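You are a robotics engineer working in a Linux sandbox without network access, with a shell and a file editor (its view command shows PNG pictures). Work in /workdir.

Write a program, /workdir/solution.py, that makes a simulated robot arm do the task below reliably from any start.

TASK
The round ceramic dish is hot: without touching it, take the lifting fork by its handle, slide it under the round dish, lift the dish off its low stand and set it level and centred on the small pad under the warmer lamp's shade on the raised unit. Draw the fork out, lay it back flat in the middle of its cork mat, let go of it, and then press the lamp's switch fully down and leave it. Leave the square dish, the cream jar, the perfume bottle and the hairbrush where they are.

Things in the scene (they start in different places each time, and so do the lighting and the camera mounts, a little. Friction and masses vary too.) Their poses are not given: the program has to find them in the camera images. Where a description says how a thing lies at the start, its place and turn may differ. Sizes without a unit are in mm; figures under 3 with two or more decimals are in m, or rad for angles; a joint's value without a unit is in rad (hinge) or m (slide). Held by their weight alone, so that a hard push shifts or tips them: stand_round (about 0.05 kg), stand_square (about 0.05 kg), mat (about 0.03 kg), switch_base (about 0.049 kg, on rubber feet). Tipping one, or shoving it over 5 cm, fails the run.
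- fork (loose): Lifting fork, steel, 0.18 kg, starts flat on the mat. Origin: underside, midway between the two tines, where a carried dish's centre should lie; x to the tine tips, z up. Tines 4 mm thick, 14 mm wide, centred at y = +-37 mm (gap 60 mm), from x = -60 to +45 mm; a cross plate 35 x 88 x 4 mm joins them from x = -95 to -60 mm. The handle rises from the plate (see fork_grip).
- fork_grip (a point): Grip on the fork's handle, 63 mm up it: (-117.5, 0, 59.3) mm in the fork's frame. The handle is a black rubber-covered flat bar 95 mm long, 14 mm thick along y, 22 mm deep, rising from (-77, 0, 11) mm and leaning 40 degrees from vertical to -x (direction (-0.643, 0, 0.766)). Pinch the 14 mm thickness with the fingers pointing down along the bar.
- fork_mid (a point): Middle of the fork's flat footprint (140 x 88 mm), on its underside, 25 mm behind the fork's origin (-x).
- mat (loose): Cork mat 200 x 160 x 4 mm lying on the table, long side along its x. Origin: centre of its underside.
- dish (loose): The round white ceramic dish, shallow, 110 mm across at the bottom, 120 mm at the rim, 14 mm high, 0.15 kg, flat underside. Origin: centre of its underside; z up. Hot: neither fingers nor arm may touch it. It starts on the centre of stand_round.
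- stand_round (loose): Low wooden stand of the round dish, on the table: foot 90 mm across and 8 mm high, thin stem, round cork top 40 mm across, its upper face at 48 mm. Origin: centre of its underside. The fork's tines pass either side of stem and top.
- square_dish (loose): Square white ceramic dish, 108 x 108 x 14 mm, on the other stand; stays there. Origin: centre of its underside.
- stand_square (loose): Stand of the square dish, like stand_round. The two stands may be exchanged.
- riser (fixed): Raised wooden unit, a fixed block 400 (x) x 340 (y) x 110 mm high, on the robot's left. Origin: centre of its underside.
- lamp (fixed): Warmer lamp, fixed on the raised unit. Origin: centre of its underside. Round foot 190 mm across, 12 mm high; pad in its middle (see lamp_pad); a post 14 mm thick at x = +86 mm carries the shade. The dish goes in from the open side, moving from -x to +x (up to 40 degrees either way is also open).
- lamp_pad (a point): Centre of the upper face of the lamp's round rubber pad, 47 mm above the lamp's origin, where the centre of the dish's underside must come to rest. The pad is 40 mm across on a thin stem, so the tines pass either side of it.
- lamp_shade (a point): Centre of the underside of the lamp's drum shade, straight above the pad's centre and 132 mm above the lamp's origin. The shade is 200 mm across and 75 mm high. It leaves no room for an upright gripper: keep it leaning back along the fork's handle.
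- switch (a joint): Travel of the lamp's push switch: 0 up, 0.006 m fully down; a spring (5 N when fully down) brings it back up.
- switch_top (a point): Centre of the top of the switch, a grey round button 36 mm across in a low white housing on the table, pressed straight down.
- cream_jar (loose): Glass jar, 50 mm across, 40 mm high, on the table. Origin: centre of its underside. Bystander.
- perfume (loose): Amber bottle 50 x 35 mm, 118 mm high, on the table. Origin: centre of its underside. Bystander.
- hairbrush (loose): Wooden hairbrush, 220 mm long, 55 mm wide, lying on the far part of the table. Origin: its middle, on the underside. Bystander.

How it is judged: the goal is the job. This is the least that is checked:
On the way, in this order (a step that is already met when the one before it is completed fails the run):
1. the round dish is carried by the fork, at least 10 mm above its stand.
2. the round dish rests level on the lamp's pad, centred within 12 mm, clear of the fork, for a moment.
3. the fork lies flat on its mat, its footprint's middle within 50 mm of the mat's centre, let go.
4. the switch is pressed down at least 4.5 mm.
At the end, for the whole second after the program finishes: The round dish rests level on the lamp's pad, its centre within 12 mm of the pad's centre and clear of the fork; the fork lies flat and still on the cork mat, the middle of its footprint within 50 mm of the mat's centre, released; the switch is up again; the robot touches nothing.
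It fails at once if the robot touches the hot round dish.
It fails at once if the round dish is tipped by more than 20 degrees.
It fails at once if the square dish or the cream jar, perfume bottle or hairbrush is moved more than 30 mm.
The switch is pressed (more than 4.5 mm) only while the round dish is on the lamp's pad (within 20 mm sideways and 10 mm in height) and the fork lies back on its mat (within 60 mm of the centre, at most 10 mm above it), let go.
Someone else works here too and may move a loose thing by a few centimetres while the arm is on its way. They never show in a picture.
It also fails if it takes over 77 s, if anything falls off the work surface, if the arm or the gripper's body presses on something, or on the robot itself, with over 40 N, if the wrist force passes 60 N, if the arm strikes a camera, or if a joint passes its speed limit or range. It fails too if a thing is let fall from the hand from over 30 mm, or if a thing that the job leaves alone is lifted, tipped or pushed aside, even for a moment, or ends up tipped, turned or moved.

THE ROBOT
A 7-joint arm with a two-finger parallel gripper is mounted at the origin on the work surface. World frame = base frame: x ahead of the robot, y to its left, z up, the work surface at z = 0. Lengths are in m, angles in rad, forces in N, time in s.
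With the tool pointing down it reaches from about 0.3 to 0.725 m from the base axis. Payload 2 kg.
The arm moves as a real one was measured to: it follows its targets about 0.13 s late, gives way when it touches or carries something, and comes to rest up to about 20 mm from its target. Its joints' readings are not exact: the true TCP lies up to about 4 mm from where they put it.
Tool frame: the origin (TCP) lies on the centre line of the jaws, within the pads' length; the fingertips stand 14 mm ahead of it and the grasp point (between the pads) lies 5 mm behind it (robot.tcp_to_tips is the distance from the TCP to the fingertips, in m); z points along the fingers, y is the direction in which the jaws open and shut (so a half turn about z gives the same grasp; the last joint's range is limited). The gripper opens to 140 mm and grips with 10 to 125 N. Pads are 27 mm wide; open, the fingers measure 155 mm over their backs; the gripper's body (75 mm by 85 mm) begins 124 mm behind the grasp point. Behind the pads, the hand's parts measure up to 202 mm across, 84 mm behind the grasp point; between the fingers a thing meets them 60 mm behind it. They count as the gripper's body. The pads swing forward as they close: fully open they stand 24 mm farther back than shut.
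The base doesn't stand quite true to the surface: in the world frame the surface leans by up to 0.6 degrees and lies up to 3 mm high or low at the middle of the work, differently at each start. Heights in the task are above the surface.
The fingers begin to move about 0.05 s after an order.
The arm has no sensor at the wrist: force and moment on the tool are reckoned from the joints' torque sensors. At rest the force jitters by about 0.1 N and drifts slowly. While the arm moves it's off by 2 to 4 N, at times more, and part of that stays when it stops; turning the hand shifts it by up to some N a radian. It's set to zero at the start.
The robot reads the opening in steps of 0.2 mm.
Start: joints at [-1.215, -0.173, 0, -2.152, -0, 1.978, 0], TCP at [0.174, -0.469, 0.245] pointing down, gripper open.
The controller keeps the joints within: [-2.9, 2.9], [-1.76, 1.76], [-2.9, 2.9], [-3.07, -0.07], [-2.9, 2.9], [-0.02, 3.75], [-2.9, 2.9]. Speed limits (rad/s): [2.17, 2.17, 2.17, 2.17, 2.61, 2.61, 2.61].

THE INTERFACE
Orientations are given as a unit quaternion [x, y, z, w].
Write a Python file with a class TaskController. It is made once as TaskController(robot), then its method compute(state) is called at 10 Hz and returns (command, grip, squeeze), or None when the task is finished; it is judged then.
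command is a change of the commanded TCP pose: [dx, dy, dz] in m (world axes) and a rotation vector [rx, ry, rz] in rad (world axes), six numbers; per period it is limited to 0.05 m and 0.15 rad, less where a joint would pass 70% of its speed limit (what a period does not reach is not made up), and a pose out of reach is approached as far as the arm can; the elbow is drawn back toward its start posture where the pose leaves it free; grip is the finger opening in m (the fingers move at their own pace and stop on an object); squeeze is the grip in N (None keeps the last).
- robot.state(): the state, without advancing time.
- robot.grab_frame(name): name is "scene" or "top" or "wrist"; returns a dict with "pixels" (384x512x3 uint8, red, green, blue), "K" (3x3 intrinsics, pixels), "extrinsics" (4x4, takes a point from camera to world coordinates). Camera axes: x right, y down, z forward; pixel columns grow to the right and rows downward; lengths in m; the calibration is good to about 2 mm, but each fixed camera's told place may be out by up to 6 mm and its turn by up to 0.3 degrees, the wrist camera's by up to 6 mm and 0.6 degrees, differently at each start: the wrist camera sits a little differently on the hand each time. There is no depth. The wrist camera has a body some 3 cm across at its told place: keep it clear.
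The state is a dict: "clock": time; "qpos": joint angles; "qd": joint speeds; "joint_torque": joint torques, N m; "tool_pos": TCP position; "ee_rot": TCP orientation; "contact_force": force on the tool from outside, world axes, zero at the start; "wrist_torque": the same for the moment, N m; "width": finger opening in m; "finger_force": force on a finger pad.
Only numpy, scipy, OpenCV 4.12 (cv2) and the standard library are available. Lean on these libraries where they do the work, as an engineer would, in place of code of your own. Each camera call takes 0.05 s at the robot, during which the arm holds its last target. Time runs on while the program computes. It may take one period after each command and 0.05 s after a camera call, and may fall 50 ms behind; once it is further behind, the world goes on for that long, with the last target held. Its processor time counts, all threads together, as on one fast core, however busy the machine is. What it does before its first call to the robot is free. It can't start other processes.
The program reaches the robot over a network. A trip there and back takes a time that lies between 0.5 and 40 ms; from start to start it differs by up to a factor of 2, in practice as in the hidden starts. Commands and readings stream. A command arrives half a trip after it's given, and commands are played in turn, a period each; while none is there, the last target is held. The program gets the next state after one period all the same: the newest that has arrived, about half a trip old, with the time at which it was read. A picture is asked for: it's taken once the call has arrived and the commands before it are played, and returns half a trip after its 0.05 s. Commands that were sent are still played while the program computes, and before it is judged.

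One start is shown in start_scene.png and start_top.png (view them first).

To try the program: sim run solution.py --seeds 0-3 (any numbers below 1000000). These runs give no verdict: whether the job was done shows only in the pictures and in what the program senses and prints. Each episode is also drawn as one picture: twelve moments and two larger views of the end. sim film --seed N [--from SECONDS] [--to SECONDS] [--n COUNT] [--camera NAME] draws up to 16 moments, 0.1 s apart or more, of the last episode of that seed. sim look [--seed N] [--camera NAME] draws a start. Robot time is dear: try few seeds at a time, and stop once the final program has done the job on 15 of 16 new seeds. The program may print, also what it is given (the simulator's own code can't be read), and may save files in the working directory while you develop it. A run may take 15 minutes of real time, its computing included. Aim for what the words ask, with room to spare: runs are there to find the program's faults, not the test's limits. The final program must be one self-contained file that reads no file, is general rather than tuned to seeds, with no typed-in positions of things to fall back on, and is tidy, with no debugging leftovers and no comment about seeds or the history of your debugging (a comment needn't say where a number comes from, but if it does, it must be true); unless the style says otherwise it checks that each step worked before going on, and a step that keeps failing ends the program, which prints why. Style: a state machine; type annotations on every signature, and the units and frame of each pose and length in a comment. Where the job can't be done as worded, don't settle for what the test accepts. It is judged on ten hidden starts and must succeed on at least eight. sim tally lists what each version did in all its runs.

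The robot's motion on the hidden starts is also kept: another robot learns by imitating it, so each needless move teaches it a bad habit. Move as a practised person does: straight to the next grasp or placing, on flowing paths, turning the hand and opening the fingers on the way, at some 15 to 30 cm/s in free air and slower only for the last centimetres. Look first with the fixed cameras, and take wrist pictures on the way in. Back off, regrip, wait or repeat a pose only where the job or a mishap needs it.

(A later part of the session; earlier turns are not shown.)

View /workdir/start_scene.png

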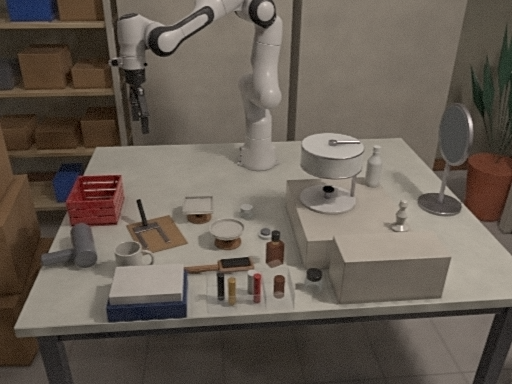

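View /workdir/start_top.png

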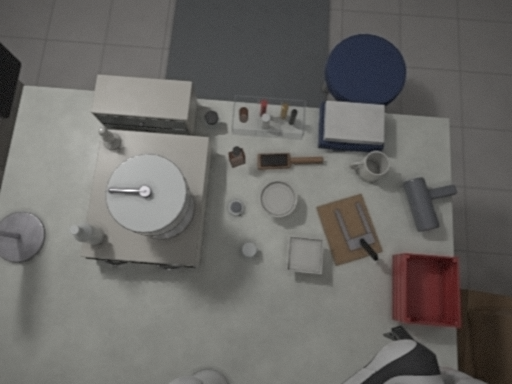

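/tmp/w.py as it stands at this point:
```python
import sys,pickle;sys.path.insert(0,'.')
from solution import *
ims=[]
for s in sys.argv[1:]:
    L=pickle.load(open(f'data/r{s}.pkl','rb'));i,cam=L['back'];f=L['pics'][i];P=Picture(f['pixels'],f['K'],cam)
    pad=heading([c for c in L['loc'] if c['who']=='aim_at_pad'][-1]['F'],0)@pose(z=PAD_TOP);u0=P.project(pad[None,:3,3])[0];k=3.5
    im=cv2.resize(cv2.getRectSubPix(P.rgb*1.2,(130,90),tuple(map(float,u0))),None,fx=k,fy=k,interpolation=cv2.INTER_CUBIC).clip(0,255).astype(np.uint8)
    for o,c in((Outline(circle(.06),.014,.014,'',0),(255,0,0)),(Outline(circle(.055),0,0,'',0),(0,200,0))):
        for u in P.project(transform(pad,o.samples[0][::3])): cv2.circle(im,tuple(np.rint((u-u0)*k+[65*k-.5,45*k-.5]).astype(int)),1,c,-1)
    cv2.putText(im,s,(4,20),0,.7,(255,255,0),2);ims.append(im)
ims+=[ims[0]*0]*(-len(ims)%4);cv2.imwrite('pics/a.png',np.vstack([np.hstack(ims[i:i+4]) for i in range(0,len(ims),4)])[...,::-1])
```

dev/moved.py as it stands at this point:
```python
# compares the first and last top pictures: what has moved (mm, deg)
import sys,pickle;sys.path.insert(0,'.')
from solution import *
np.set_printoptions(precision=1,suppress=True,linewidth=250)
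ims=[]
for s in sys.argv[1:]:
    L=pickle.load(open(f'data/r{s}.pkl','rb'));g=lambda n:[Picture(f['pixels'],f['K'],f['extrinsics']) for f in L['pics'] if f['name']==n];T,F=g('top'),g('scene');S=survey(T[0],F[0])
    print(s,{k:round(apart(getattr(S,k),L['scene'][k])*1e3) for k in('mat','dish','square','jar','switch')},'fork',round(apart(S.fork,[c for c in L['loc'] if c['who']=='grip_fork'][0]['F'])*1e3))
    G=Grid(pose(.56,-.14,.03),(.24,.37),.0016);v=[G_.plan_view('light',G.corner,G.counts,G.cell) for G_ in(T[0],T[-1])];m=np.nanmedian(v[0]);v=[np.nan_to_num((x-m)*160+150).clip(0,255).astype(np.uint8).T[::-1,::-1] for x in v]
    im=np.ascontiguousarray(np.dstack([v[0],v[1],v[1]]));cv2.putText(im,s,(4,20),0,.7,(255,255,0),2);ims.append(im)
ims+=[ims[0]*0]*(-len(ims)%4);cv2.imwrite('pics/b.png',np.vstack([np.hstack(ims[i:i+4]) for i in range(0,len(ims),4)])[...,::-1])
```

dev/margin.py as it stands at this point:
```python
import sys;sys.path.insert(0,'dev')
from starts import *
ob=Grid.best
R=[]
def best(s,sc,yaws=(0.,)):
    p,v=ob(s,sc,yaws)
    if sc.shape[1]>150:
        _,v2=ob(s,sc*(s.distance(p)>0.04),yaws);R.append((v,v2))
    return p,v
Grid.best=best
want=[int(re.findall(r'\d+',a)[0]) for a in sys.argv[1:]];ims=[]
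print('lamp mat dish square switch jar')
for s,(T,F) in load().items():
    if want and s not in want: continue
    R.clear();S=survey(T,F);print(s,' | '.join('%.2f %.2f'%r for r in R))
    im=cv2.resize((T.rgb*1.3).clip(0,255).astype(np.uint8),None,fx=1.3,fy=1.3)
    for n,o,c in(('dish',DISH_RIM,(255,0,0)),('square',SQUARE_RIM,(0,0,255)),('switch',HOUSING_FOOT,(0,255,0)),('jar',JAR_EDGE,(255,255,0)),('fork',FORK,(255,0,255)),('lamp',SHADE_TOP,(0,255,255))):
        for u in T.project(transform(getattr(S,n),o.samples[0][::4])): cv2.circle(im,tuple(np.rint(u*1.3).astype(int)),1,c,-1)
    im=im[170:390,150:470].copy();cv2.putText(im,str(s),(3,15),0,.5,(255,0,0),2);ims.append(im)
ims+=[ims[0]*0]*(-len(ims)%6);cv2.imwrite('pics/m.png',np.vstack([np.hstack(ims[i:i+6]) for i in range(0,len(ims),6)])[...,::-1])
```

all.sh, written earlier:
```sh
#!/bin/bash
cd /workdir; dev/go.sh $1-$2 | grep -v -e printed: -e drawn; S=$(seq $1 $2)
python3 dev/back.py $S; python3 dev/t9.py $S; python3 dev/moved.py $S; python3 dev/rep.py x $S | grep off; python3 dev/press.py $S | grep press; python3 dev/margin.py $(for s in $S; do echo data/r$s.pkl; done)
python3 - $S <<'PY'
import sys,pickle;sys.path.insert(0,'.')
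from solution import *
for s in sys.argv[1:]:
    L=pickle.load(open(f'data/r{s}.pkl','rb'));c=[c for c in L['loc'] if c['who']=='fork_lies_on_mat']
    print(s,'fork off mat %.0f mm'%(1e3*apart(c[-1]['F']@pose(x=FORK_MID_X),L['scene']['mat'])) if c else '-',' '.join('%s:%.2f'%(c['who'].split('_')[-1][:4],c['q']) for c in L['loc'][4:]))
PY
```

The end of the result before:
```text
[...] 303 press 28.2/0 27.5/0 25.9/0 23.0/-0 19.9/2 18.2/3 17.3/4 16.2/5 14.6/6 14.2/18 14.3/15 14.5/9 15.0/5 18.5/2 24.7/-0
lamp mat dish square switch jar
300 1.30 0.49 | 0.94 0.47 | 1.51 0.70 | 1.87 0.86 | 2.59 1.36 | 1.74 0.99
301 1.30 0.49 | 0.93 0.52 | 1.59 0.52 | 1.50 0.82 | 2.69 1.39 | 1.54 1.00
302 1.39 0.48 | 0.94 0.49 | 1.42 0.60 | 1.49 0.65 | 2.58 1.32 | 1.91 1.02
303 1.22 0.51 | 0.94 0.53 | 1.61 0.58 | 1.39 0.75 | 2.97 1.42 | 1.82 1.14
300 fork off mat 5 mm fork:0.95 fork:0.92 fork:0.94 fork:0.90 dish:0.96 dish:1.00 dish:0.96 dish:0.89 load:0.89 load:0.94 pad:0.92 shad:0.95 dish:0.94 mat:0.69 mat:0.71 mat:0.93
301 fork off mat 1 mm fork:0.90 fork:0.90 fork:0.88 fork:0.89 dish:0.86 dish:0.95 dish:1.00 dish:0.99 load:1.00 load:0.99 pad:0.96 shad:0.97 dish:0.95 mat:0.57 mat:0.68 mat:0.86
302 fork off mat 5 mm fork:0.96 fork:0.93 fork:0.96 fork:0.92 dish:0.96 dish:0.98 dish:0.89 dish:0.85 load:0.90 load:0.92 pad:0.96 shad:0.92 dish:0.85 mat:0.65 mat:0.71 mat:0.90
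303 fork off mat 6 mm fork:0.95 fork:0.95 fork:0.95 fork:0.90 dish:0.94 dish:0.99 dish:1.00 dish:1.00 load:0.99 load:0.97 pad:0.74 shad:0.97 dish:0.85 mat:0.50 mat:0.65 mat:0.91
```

```bash
cd /workdir && dev/all.sh 304 307 | grep -v -e off-path
```

```text
seed 304: ran (24.7 s, 0.85 s of it while the program computed)
  peaks (forces smoothed over 0.04 s; joint_speed as a share of its limit): {'wrist_N': 15.33, 'joint_speed': 0.41}
    Done: the dish is on the pad, the fork on its mat, and the switch was pressed.
seed 305: ran (23.91 s, 0.81 s of it while the program computed)
  peaks (forces smoothed over 0.04 s; joint_speed as a share of its limit): {'wrist_N': 16.01, 'joint_speed': 0.52}
    Done: the dish is on the pad, the fork on its mat, and the switch was pressed.
seed 306: ran (24.47 s, 0.82 s of it while the program computed)
  peaks (forces smoothed over 0.04 s; joint_speed as a share of its limit): {'wrist_N': 13.01, 'joint_speed': 0.39}
    Done: the dish is on the pad, the fork on its mat, and the switch was pressed.
seed 307: ran (23.1 s, 0.8 s of it while the program computed)
  peaks (forces smoothed over 0.04 s; joint_speed as a share of its limit): {'wrist_N': 13.89, 'joint_speed': 0.36}
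    Done: the dish is on the pad, the fork on its mat, and the switch was pressed.
4 run
304 dish-pad [ 1.4  1.3 -0.0] q 0.44 viewpoint shift [-29.9  21.4  -6.9]
305 dish-pad [-2.7 -0.5 -0.0] q 0.48 viewpoint shift [ 2.4 28.5 -9.6]
306 dish-pad [  1.2 -11.4  -0.0] q 0.46 viewpoint shift [-8.6 27.8 -8.4]
307 dish-pad [ 0.1 -1.7 -0.0] q 0.54 viewpoint shift [ -6.6  27.1 -11.7]
304  dish along/cross [(array([ 5.0,  6.8]), 0.86), (array([ 4.9,  6.7]), 0.87)]
305  dish along/cross [(array([ 2.7,  1.2]), 1.0), (array([ 2.4,  1.5]), 0.9)]
306  dish along/cross [(array([ 1.9,  1.4]), 0.74), (array([ 1.8,  1.4]), 0.74)]
307  dish along/cross [(array([ 2.9,  2.7]), 0.84), (array([ 2.9,  2.4]), 0.86)]
304 {'mat': 5, 'dish': 5, 'square': 0, 'jar': 0, 'switch': 6} fork 3
305 {'mat': 6, 'dish': 4, 'square': 0, 'jar': 0, 'switch': 11} fork 5
306 {'mat': 7, 'dish': 5, 'square': 0, 'jar': 0, 'switch': 5} fork 3
307 {'mat': 9, 'dish': 7, 'square': 0, 'jar': 0, 'switch': 12} fork 5
304 press 28.2/0 27.5/0 25.8/-0 23.1/1 21.3/3 20.3/4 19.2/4 17.9/14 18.0/11 18.1/5 19.0/3 23.4/-0 29.8/-2 38.4/-2 48.9/-1
305 press 28.7/0 27.5/1 25.5/2 23.5/3 22.1/4 20.7/7 20.5/16 20.5/16 20.7/8 21.4/4 25.5/1 32.5/-1 41.5/-0 52.1/-0 62.5/0
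306 press 27.9/0 26.9/1 25.2/2 23.3/3 22.3/4 21.5/4 20.0/6 19.0/12 18.9/11 19.1/6 19.6/5 23.2/2 29.5/-0 37.4/-0 47.4/-0
307 press 27.7/0 26.7/1 24.9/1 22.5/3 20.8/4 19.5/5 18.1/11 18.1/14 18.3/6 19.8/4 25.1/1 32.5/0 42.3/-0 53.5/1 64.0/1
lamp mat dish square switch jar
304 1.16 0.48 | 0.92 0.50 | 1.63 0.57 | 1.40 0.64 | 2.34 1.34 | 1.72 1.19
305 1.33 0.51 | 0.95 0.49 | 1.66 0.78 | 1.77 0.85 | 2.64 1.57 | 1.89 1.11
306 1.31 0.49 | 0.95 0.47 | 1.60 0.70 | 1.59 0.90 | 1.97 1.50 | 1.86 1.09
307 1.00 0.54 | 0.93 0.45 | 1.53 0.60 | 1.58 0.78 | 2.21 1.38 | 1.11 1.10
304 fork off mat 6 mm fork:0.96 fork:0.94 fork:0.93 fork:0.90 dish:1.00 dish:0.93 dish:0.88 dish:0.87 load:0.94 load:0.81 pad:0.99 shad:0.66 dish:0.86 mat:0.55 mat:0.51 mat:0.94
305 fork off mat 3 mm fork:0.88 fork:0.96 fork:0.91 fork:0.91 dish:0.82 dish:0.93 dish:1.00 dish:0.95 load:0.92 load:0.90 pad:0.97 shad:0.90 dish:1.00 mat:0.51 mat:0.69 mat:0.94
306 fork off mat 3 mm fork:0.90 fork:0.87 fork:0.83 fork:0.84 dish:0.98 dish:0.93 dish:0.76 dish:0.90 load:0.99 load:0.89 pad:0.90 shad:0.99 dish:0.73 mat:0.54 mat:0.52 mat:0.87
307 fork off mat 4 mm fork:0.92 fork:0.90 fork:0.86 fork:0.89 dish:0.99 dish:0.98 dish:0.98 load:0.87 load:0.99 pad:0.89 shad:0.96 dish:0.84 mat:0.43 mat:0.64 mat:0.89
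```

```bash
cd /workdir && dev/all.sh 308 311 | grep -v -e off-path; python3 /tmp/w.py $(seq 300 311); python3 dev/moved.py $(seq 300 311) >/dev/null; python3 dev/margin.py $(seq 300 311) >/dev/null
```

View /workdir/pics/a.png

View /workdir/pics/b.png

View /workdir/pics/m.png

```text
seed 308: ran (23.3 s, 0.84 s of it while the program computed)
  peaks (forces smoothed over 0.04 s; joint_speed as a share of its limit): {'wrist_N': 16.46, 'joint_speed': 0.49}
    Done: the dish is on the pad, the fork on its mat, and the switch was pressed.
seed 309: ran (23.22 s, 0.87 s of it while the program computed)
  peaks (forces smoothed over 0.04 s; joint_speed as a share of its limit): {'wrist_N': 14.42, 'joint_speed': 0.49}
    Done: the dish is on the pad, the fork on its mat, and the switch was pressed.
seed 310: ran (23.77 s, 0.84 s of it while the program computed)
  peaks (forces smoothed over 0.04 s; joint_speed as a share of its limit): {'wrist_N': 15.52, 'joint_speed': 0.34}
    Done: the dish is on the pad, the fork on its mat, and the switch was pressed.
seed 311: ran (23.74 s, 0.82 s of it while the program computed)
  peaks (forces smoothed over 0.04 s; joint_speed as a share of its limit): {'wrist_N': 14.96, 'joint_speed': 0.36}
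    Done: the dish is on the pad, the fork on its mat, and the switch was pressed.
4 run
308 dish-pad [-5.3 -2.3 -0.0] q 0.50 viewpoint shift [ 23.0  34.7 -11.5]
309 dish-pad [-2.3 -0.4 -0.0] q 0.37 viewpoint shift [-23.6  40.3  -7.2]
310 dish-pad [-2.8 -4.9  0.0] q 0.53 viewpoint shift [-11.6  25.7 -10.8]
311 dish-pad [ 0.7 -3.1 -0.0] q 0.56 viewpoint shift [ -1.7  22.1 -16.1]
308  dish along/cross [(array([ 2.1, -1.9]), 0.85), (array([ 2.4, -1.6]), 0.84)]
309  dish along/cross [(array([ 2.5,  2.4]), 0.85), (array([ 2.0,  2.6]), 0.88)]
310  dish along/cross [(array([ 1.1, -1.8]), 0.81), (array([ 1.3, -2.3]), 0.9)]
311  dish along/cross [(array([ 4.3, -1.5]), 0.91), (array([ 4.0, -1.6]), 0.96)]
308 {'mat': 3, 'dish': 2, 'square': 0, 'jar': 0, 'switch': 4} fork 5
309 {'mat': 16, 'dish': 11, 'square': 0, 'jar': 0, 'switch': 16} fork 13
310 {'mat': 11, 'dish': 7, 'square': 0, 'jar': 0, 'switch': 9} fork 11
311 {'mat': 8, 'dish': 9, 'square': 0, 'jar': 0, 'switch': 10} fork 10
308 press 28.9/0 27.8/0 25.7/1 22.7/0 19.6/1 17.7/2 16.7/3 15.7/3 14.2/4 13.4/15 13.4/14 13.6/7 14.2/4 18.2/2 24.7/-1
309 press 29.1/0 27.9/0 25.7/1 23.1/3 21.6/4 20.4/5 19.1/16 19.1/14 19.3/6 20.6/4 25.6/-0 32.8/-1 42.3/-0 53.4/1 63.8/1
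310 press 27.9/0 27.0/1 25.1/-0 22.3/-0 19.3/0 17.3/3 16.1/3 14.9/4 13.3/5 12.9/15 12.9/13 13.1/6 14.1/3 18.6/-0 25.6/-1
311 press 28.0/0 27.3/0 25.6/0 22.8/-1 19.7/0 17.0/2 15.7/3 14.8/3 13.5/4 11.8/12 11.8/13 12.0/6 13.1/3 17.8/0 24.8/-1
lamp mat dish square switch jar
308 1.15 0.47 | 0.95 0.51 | 1.57 0.55 | 1.18 0.75 | 2.47 1.33 | 1.86 1.08
309 1.23 0.50 | 0.94 0.49 | 1.39 0.57 | 1.46 0.82 | 2.31 1.36 | 1.83 1.07
310 1.35 0.48 | 0.96 0.48 | 1.54 0.64 | 1.31 0.62 | 2.53 1.38 | 1.78 1.01
311 1.39 0.49 | 0.94 0.51 | 1.46 0.67 | 1.49 0.80 | 2.86 1.39 | 1.90 1.20
308 fork off mat 2 mm fork:0.95 fork:0.93 fork:0.89 fork:0.91 dish:0.87 dish:1.00 dish:1.00 dish:1.00 load:1.00 load:0.89 pad:0.90 shad:0.62 dish:0.86 mat:0.53 mat:0.52 mat:0.92
309 fork off mat 5 mm fork:0.89 fork:0.87 fork:0.91 fork:0.83 dish:0.94 dish:0.93 dish:0.88 load:0.93 load:0.98 pad:0.96 shad:0.73 dish:0.85 mat:0.55 mat:0.66 mat:0.90
310 fork off mat 1 mm fork:0.97 fork:0.94 fork:0.94 fork:0.88 dish:0.80 dish:0.81 dish:0.89 dish:0.94 load:0.97 load:0.96 pad:0.93 shad:0.75 dish:0.86 mat:0.57 mat:0.66 mat:0.92
311 fork off mat 2 mm fork:0.98 fork:0.93 fork:0.95 fork:0.92 dish:0.90 dish:0.99 dish:1.00 dish:0.98 load:1.00 load:1.00 pad:0.94 shad:0.94 dish:0.91 mat:0.51 mat:0.50 mat:0.91
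```

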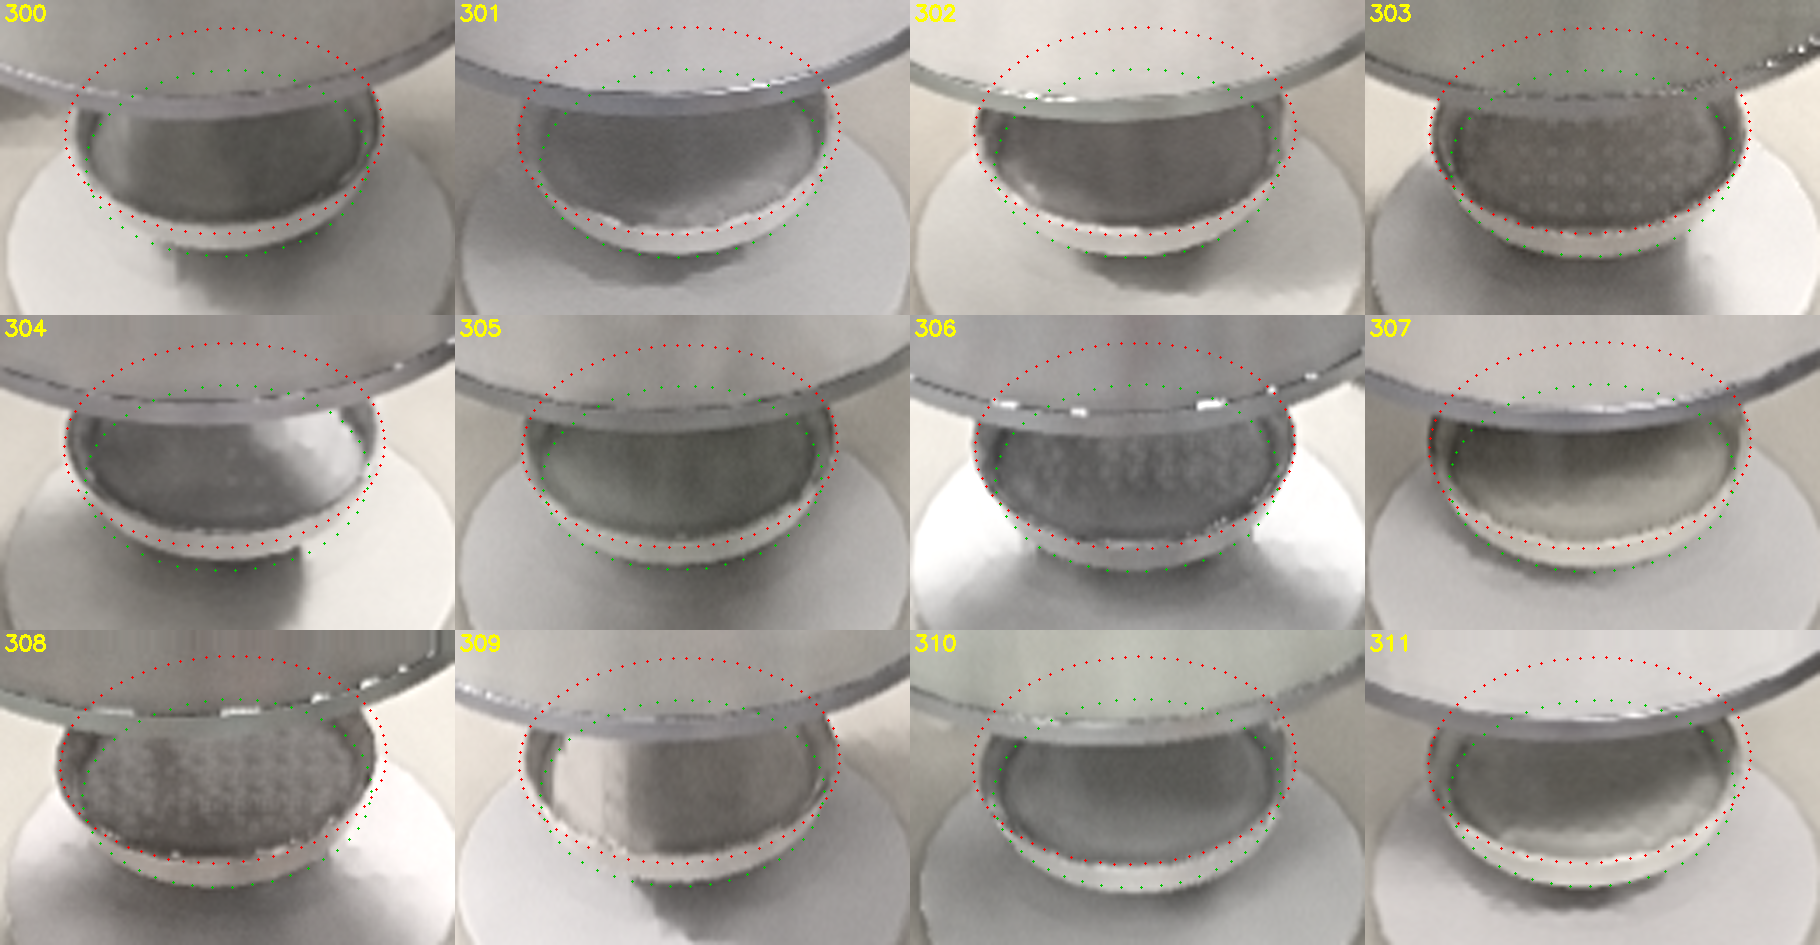

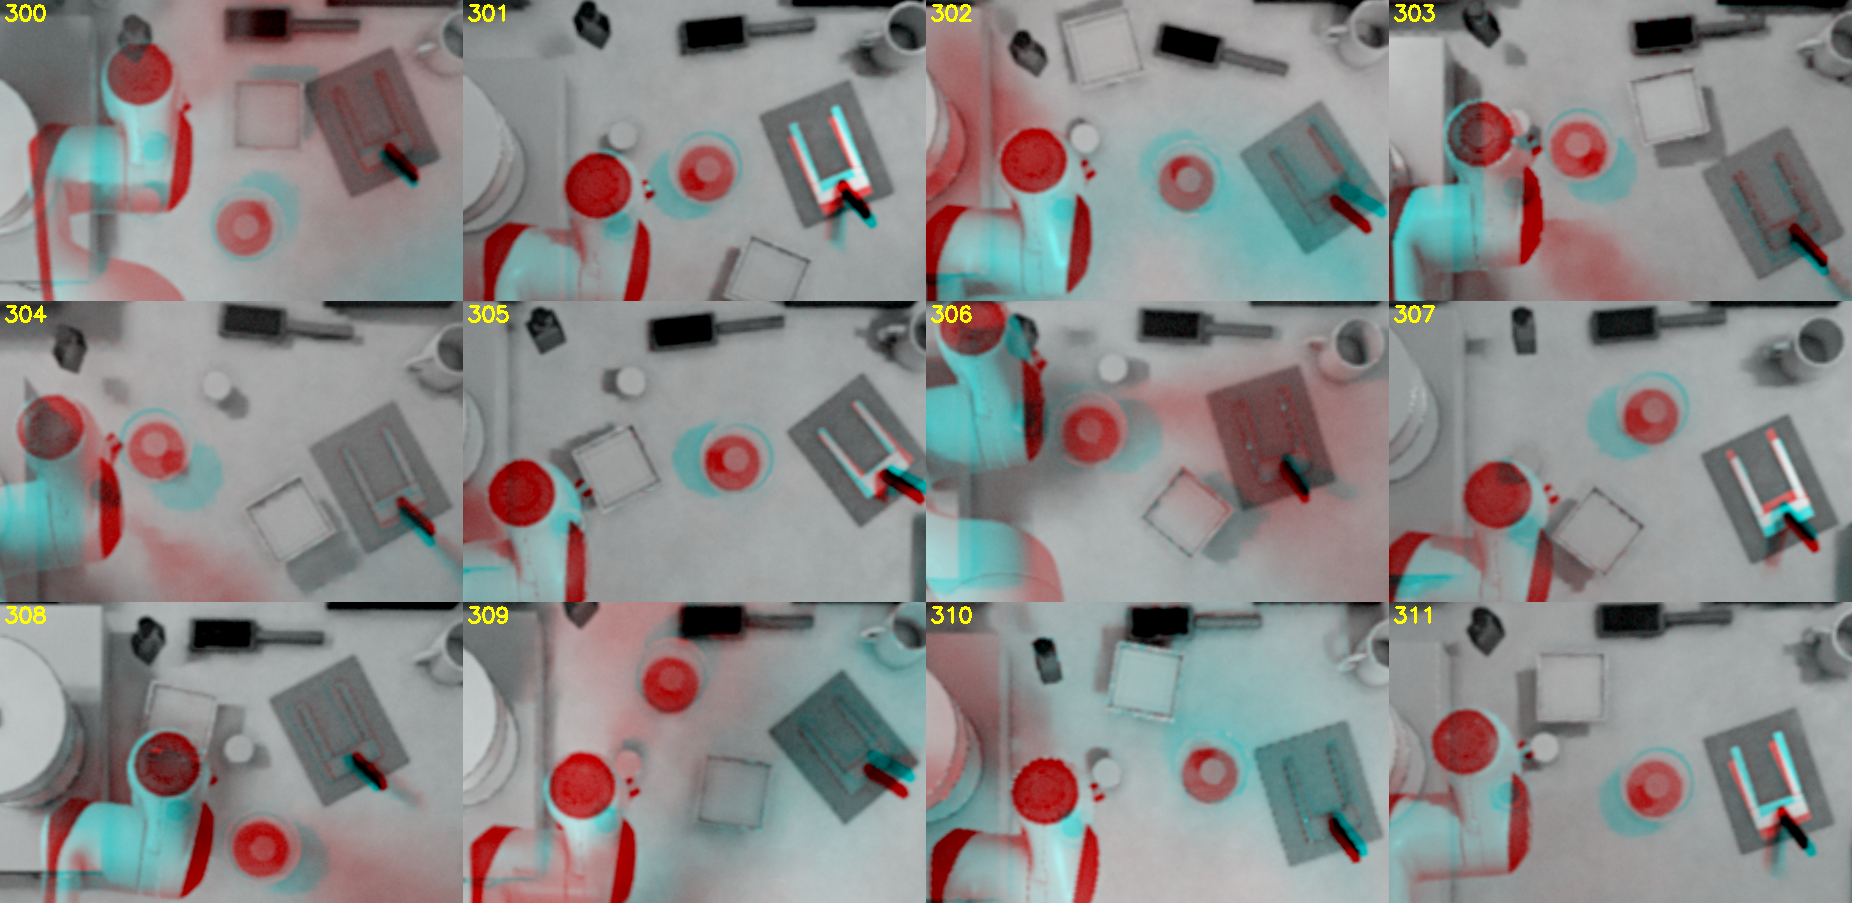

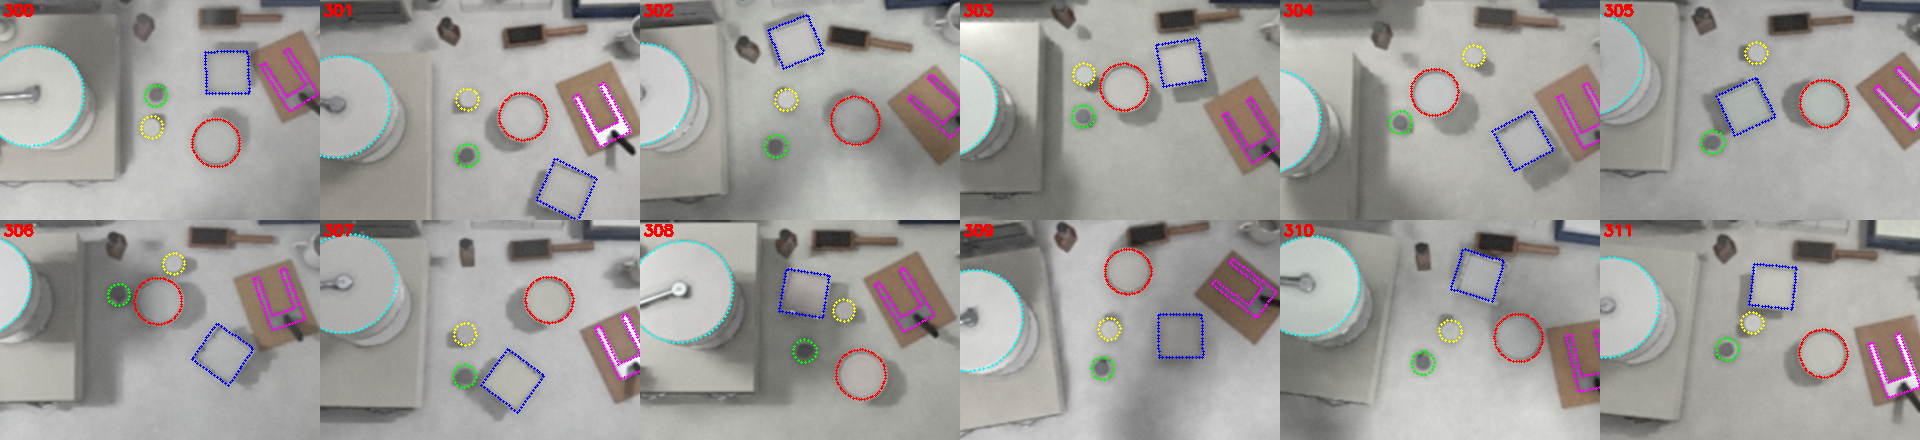

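```bash
cd /workdir && sim run solution.py --seeds 312-315 | tee /tmp/o.txt; md5sum solution.py; sim tally | tail -8; python3 - <<'EOF'
import re,cv2,numpy as np
fs=re.findall(r'picture: (\S+)',open('/tmp/o.txt').read());I=[cv2.imread(f) for f in fs]
cv2.imwrite('/workdir/pics/a.png',np.vstack([np.hstack([i[450:] for i in I[k:k+2]]) for k in(0,2)]))
EOF
```

View /workdir/pics/a.png

```text
seed 312: ran (23.82 s, 0.78 s of it while the program computed)
  peaks (forces smoothed over 0.04 s; joint_speed as a share of its limit): {'wrist_N': 15.97, 'joint_speed': 0.45}
  printed:
    Done: the dish is on the pad, the fork on its mat, and the switch was pressed.
seed 313: ran (24.0 s, 0.78 s of it while the program computed)
  peaks (forces smoothed over 0.04 s; joint_speed as a share of its limit): {'wrist_N': 15.83, 'joint_speed': 0.51}
  printed:
    Done: the dish is on the pad, the fork on its mat, and the switch was pressed.
seed 314: ran (23.75 s, 0.75 s of it while the program computed)
  peaks (forces smoothed over 0.04 s; joint_speed as a share of its limit): {'wrist_N': 16.75, 'joint_speed': 0.38}
  printed:
    Done: the dish is on the pad, the fork on its mat, and the switch was pressed.
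seed 315: ran (24.2 s, 0.78 s of it while the program computed)
  peaks (forces smoothed over 0.04 s; joint_speed as a share of its limit): {'wrist_N': 15.26, 'joint_speed': 0.39}
  printed:
    Done: the dish is on the pad, the fork on its mat, and the switch was pressed.
seed 312 drawn, picture: /workdir/pics/film_99_312.png
seed 313 drawn, picture: /workdir/pics/film_99_313.png
seed 314 drawn, picture: /workdir/pics/film_99_314.png
seed 315 drawn, picture: /workdir/pics/film_99_315.png
4 run
4c275283a81a9dc1f27ea936c8ae60dc  solution.py
version 9, dev/injected.py: 1 runs, on seeds 32; peak wrist force 17 N, highest fall 0 mm, largest shift of a thing to be left alone 0 mm
version 10, dev/logged.py: 3 runs, on seeds 33-35; peak wrist force 15 N, highest fall 0 mm, largest shift of a thing to be left alone 0 mm
version 11, dev/logged.py: 4 runs, on seeds 100-103; peak wrist force 17 N, highest fall 0 mm, largest shift of a thing to be left alone 8 mm
version 12, dev/logged.py: 2 runs, on seeds 102-103; peak wrist force 15 N, highest fall 0 mm, largest shift of a thing to be left alone 0 mm
version 13, dev/logged.py: 12 runs, on seeds 200-211; peak wrist force 18 N, highest fall 0 mm, largest shift of a thing to be left alone 0 mm
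version 14, dev/logged.py: 2 runs, on seeds 40,210; peak wrist force 18 N, highest fall 0 mm, largest shift of a thing to be left alone 0 mm
version 15, dev/logged.py: 12 runs, on seeds 300-311; peak wrist force 18 N, highest fall 0 mm, largest shift of a thing to be left alone 0 mm
version 16, solution.py as it stands: 4 runs, on seeds 312-315; peak wrist force 17 N, highest fall 0 mm, largest shift of a thing to be left alone 0 mm
```

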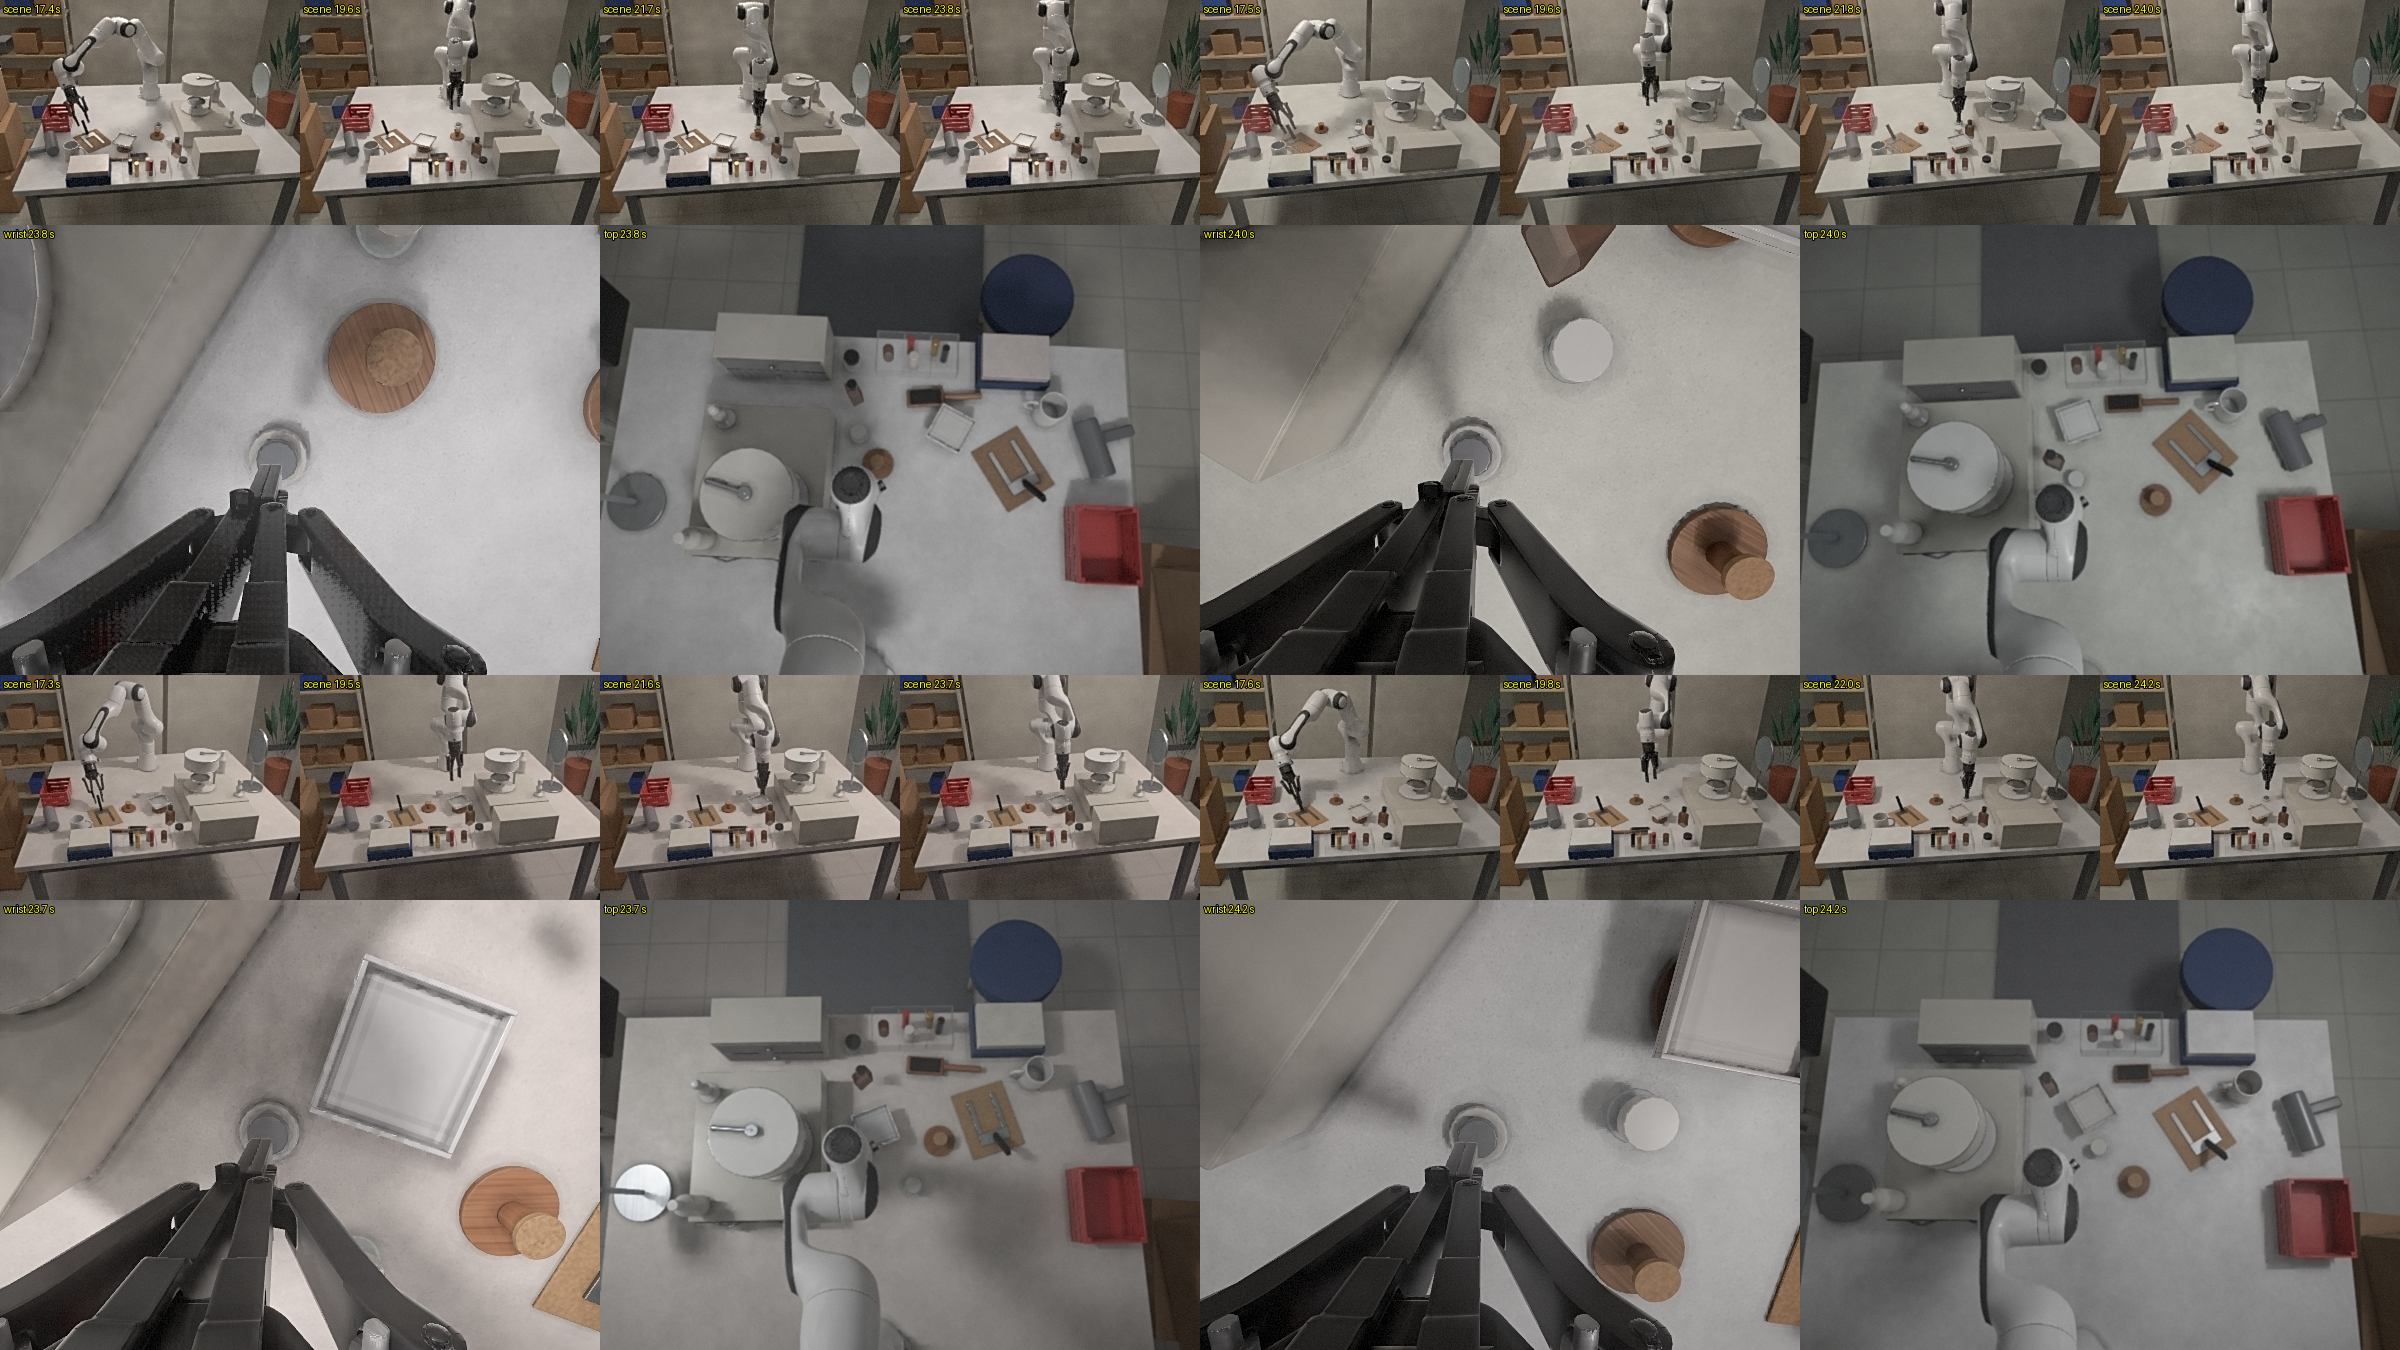

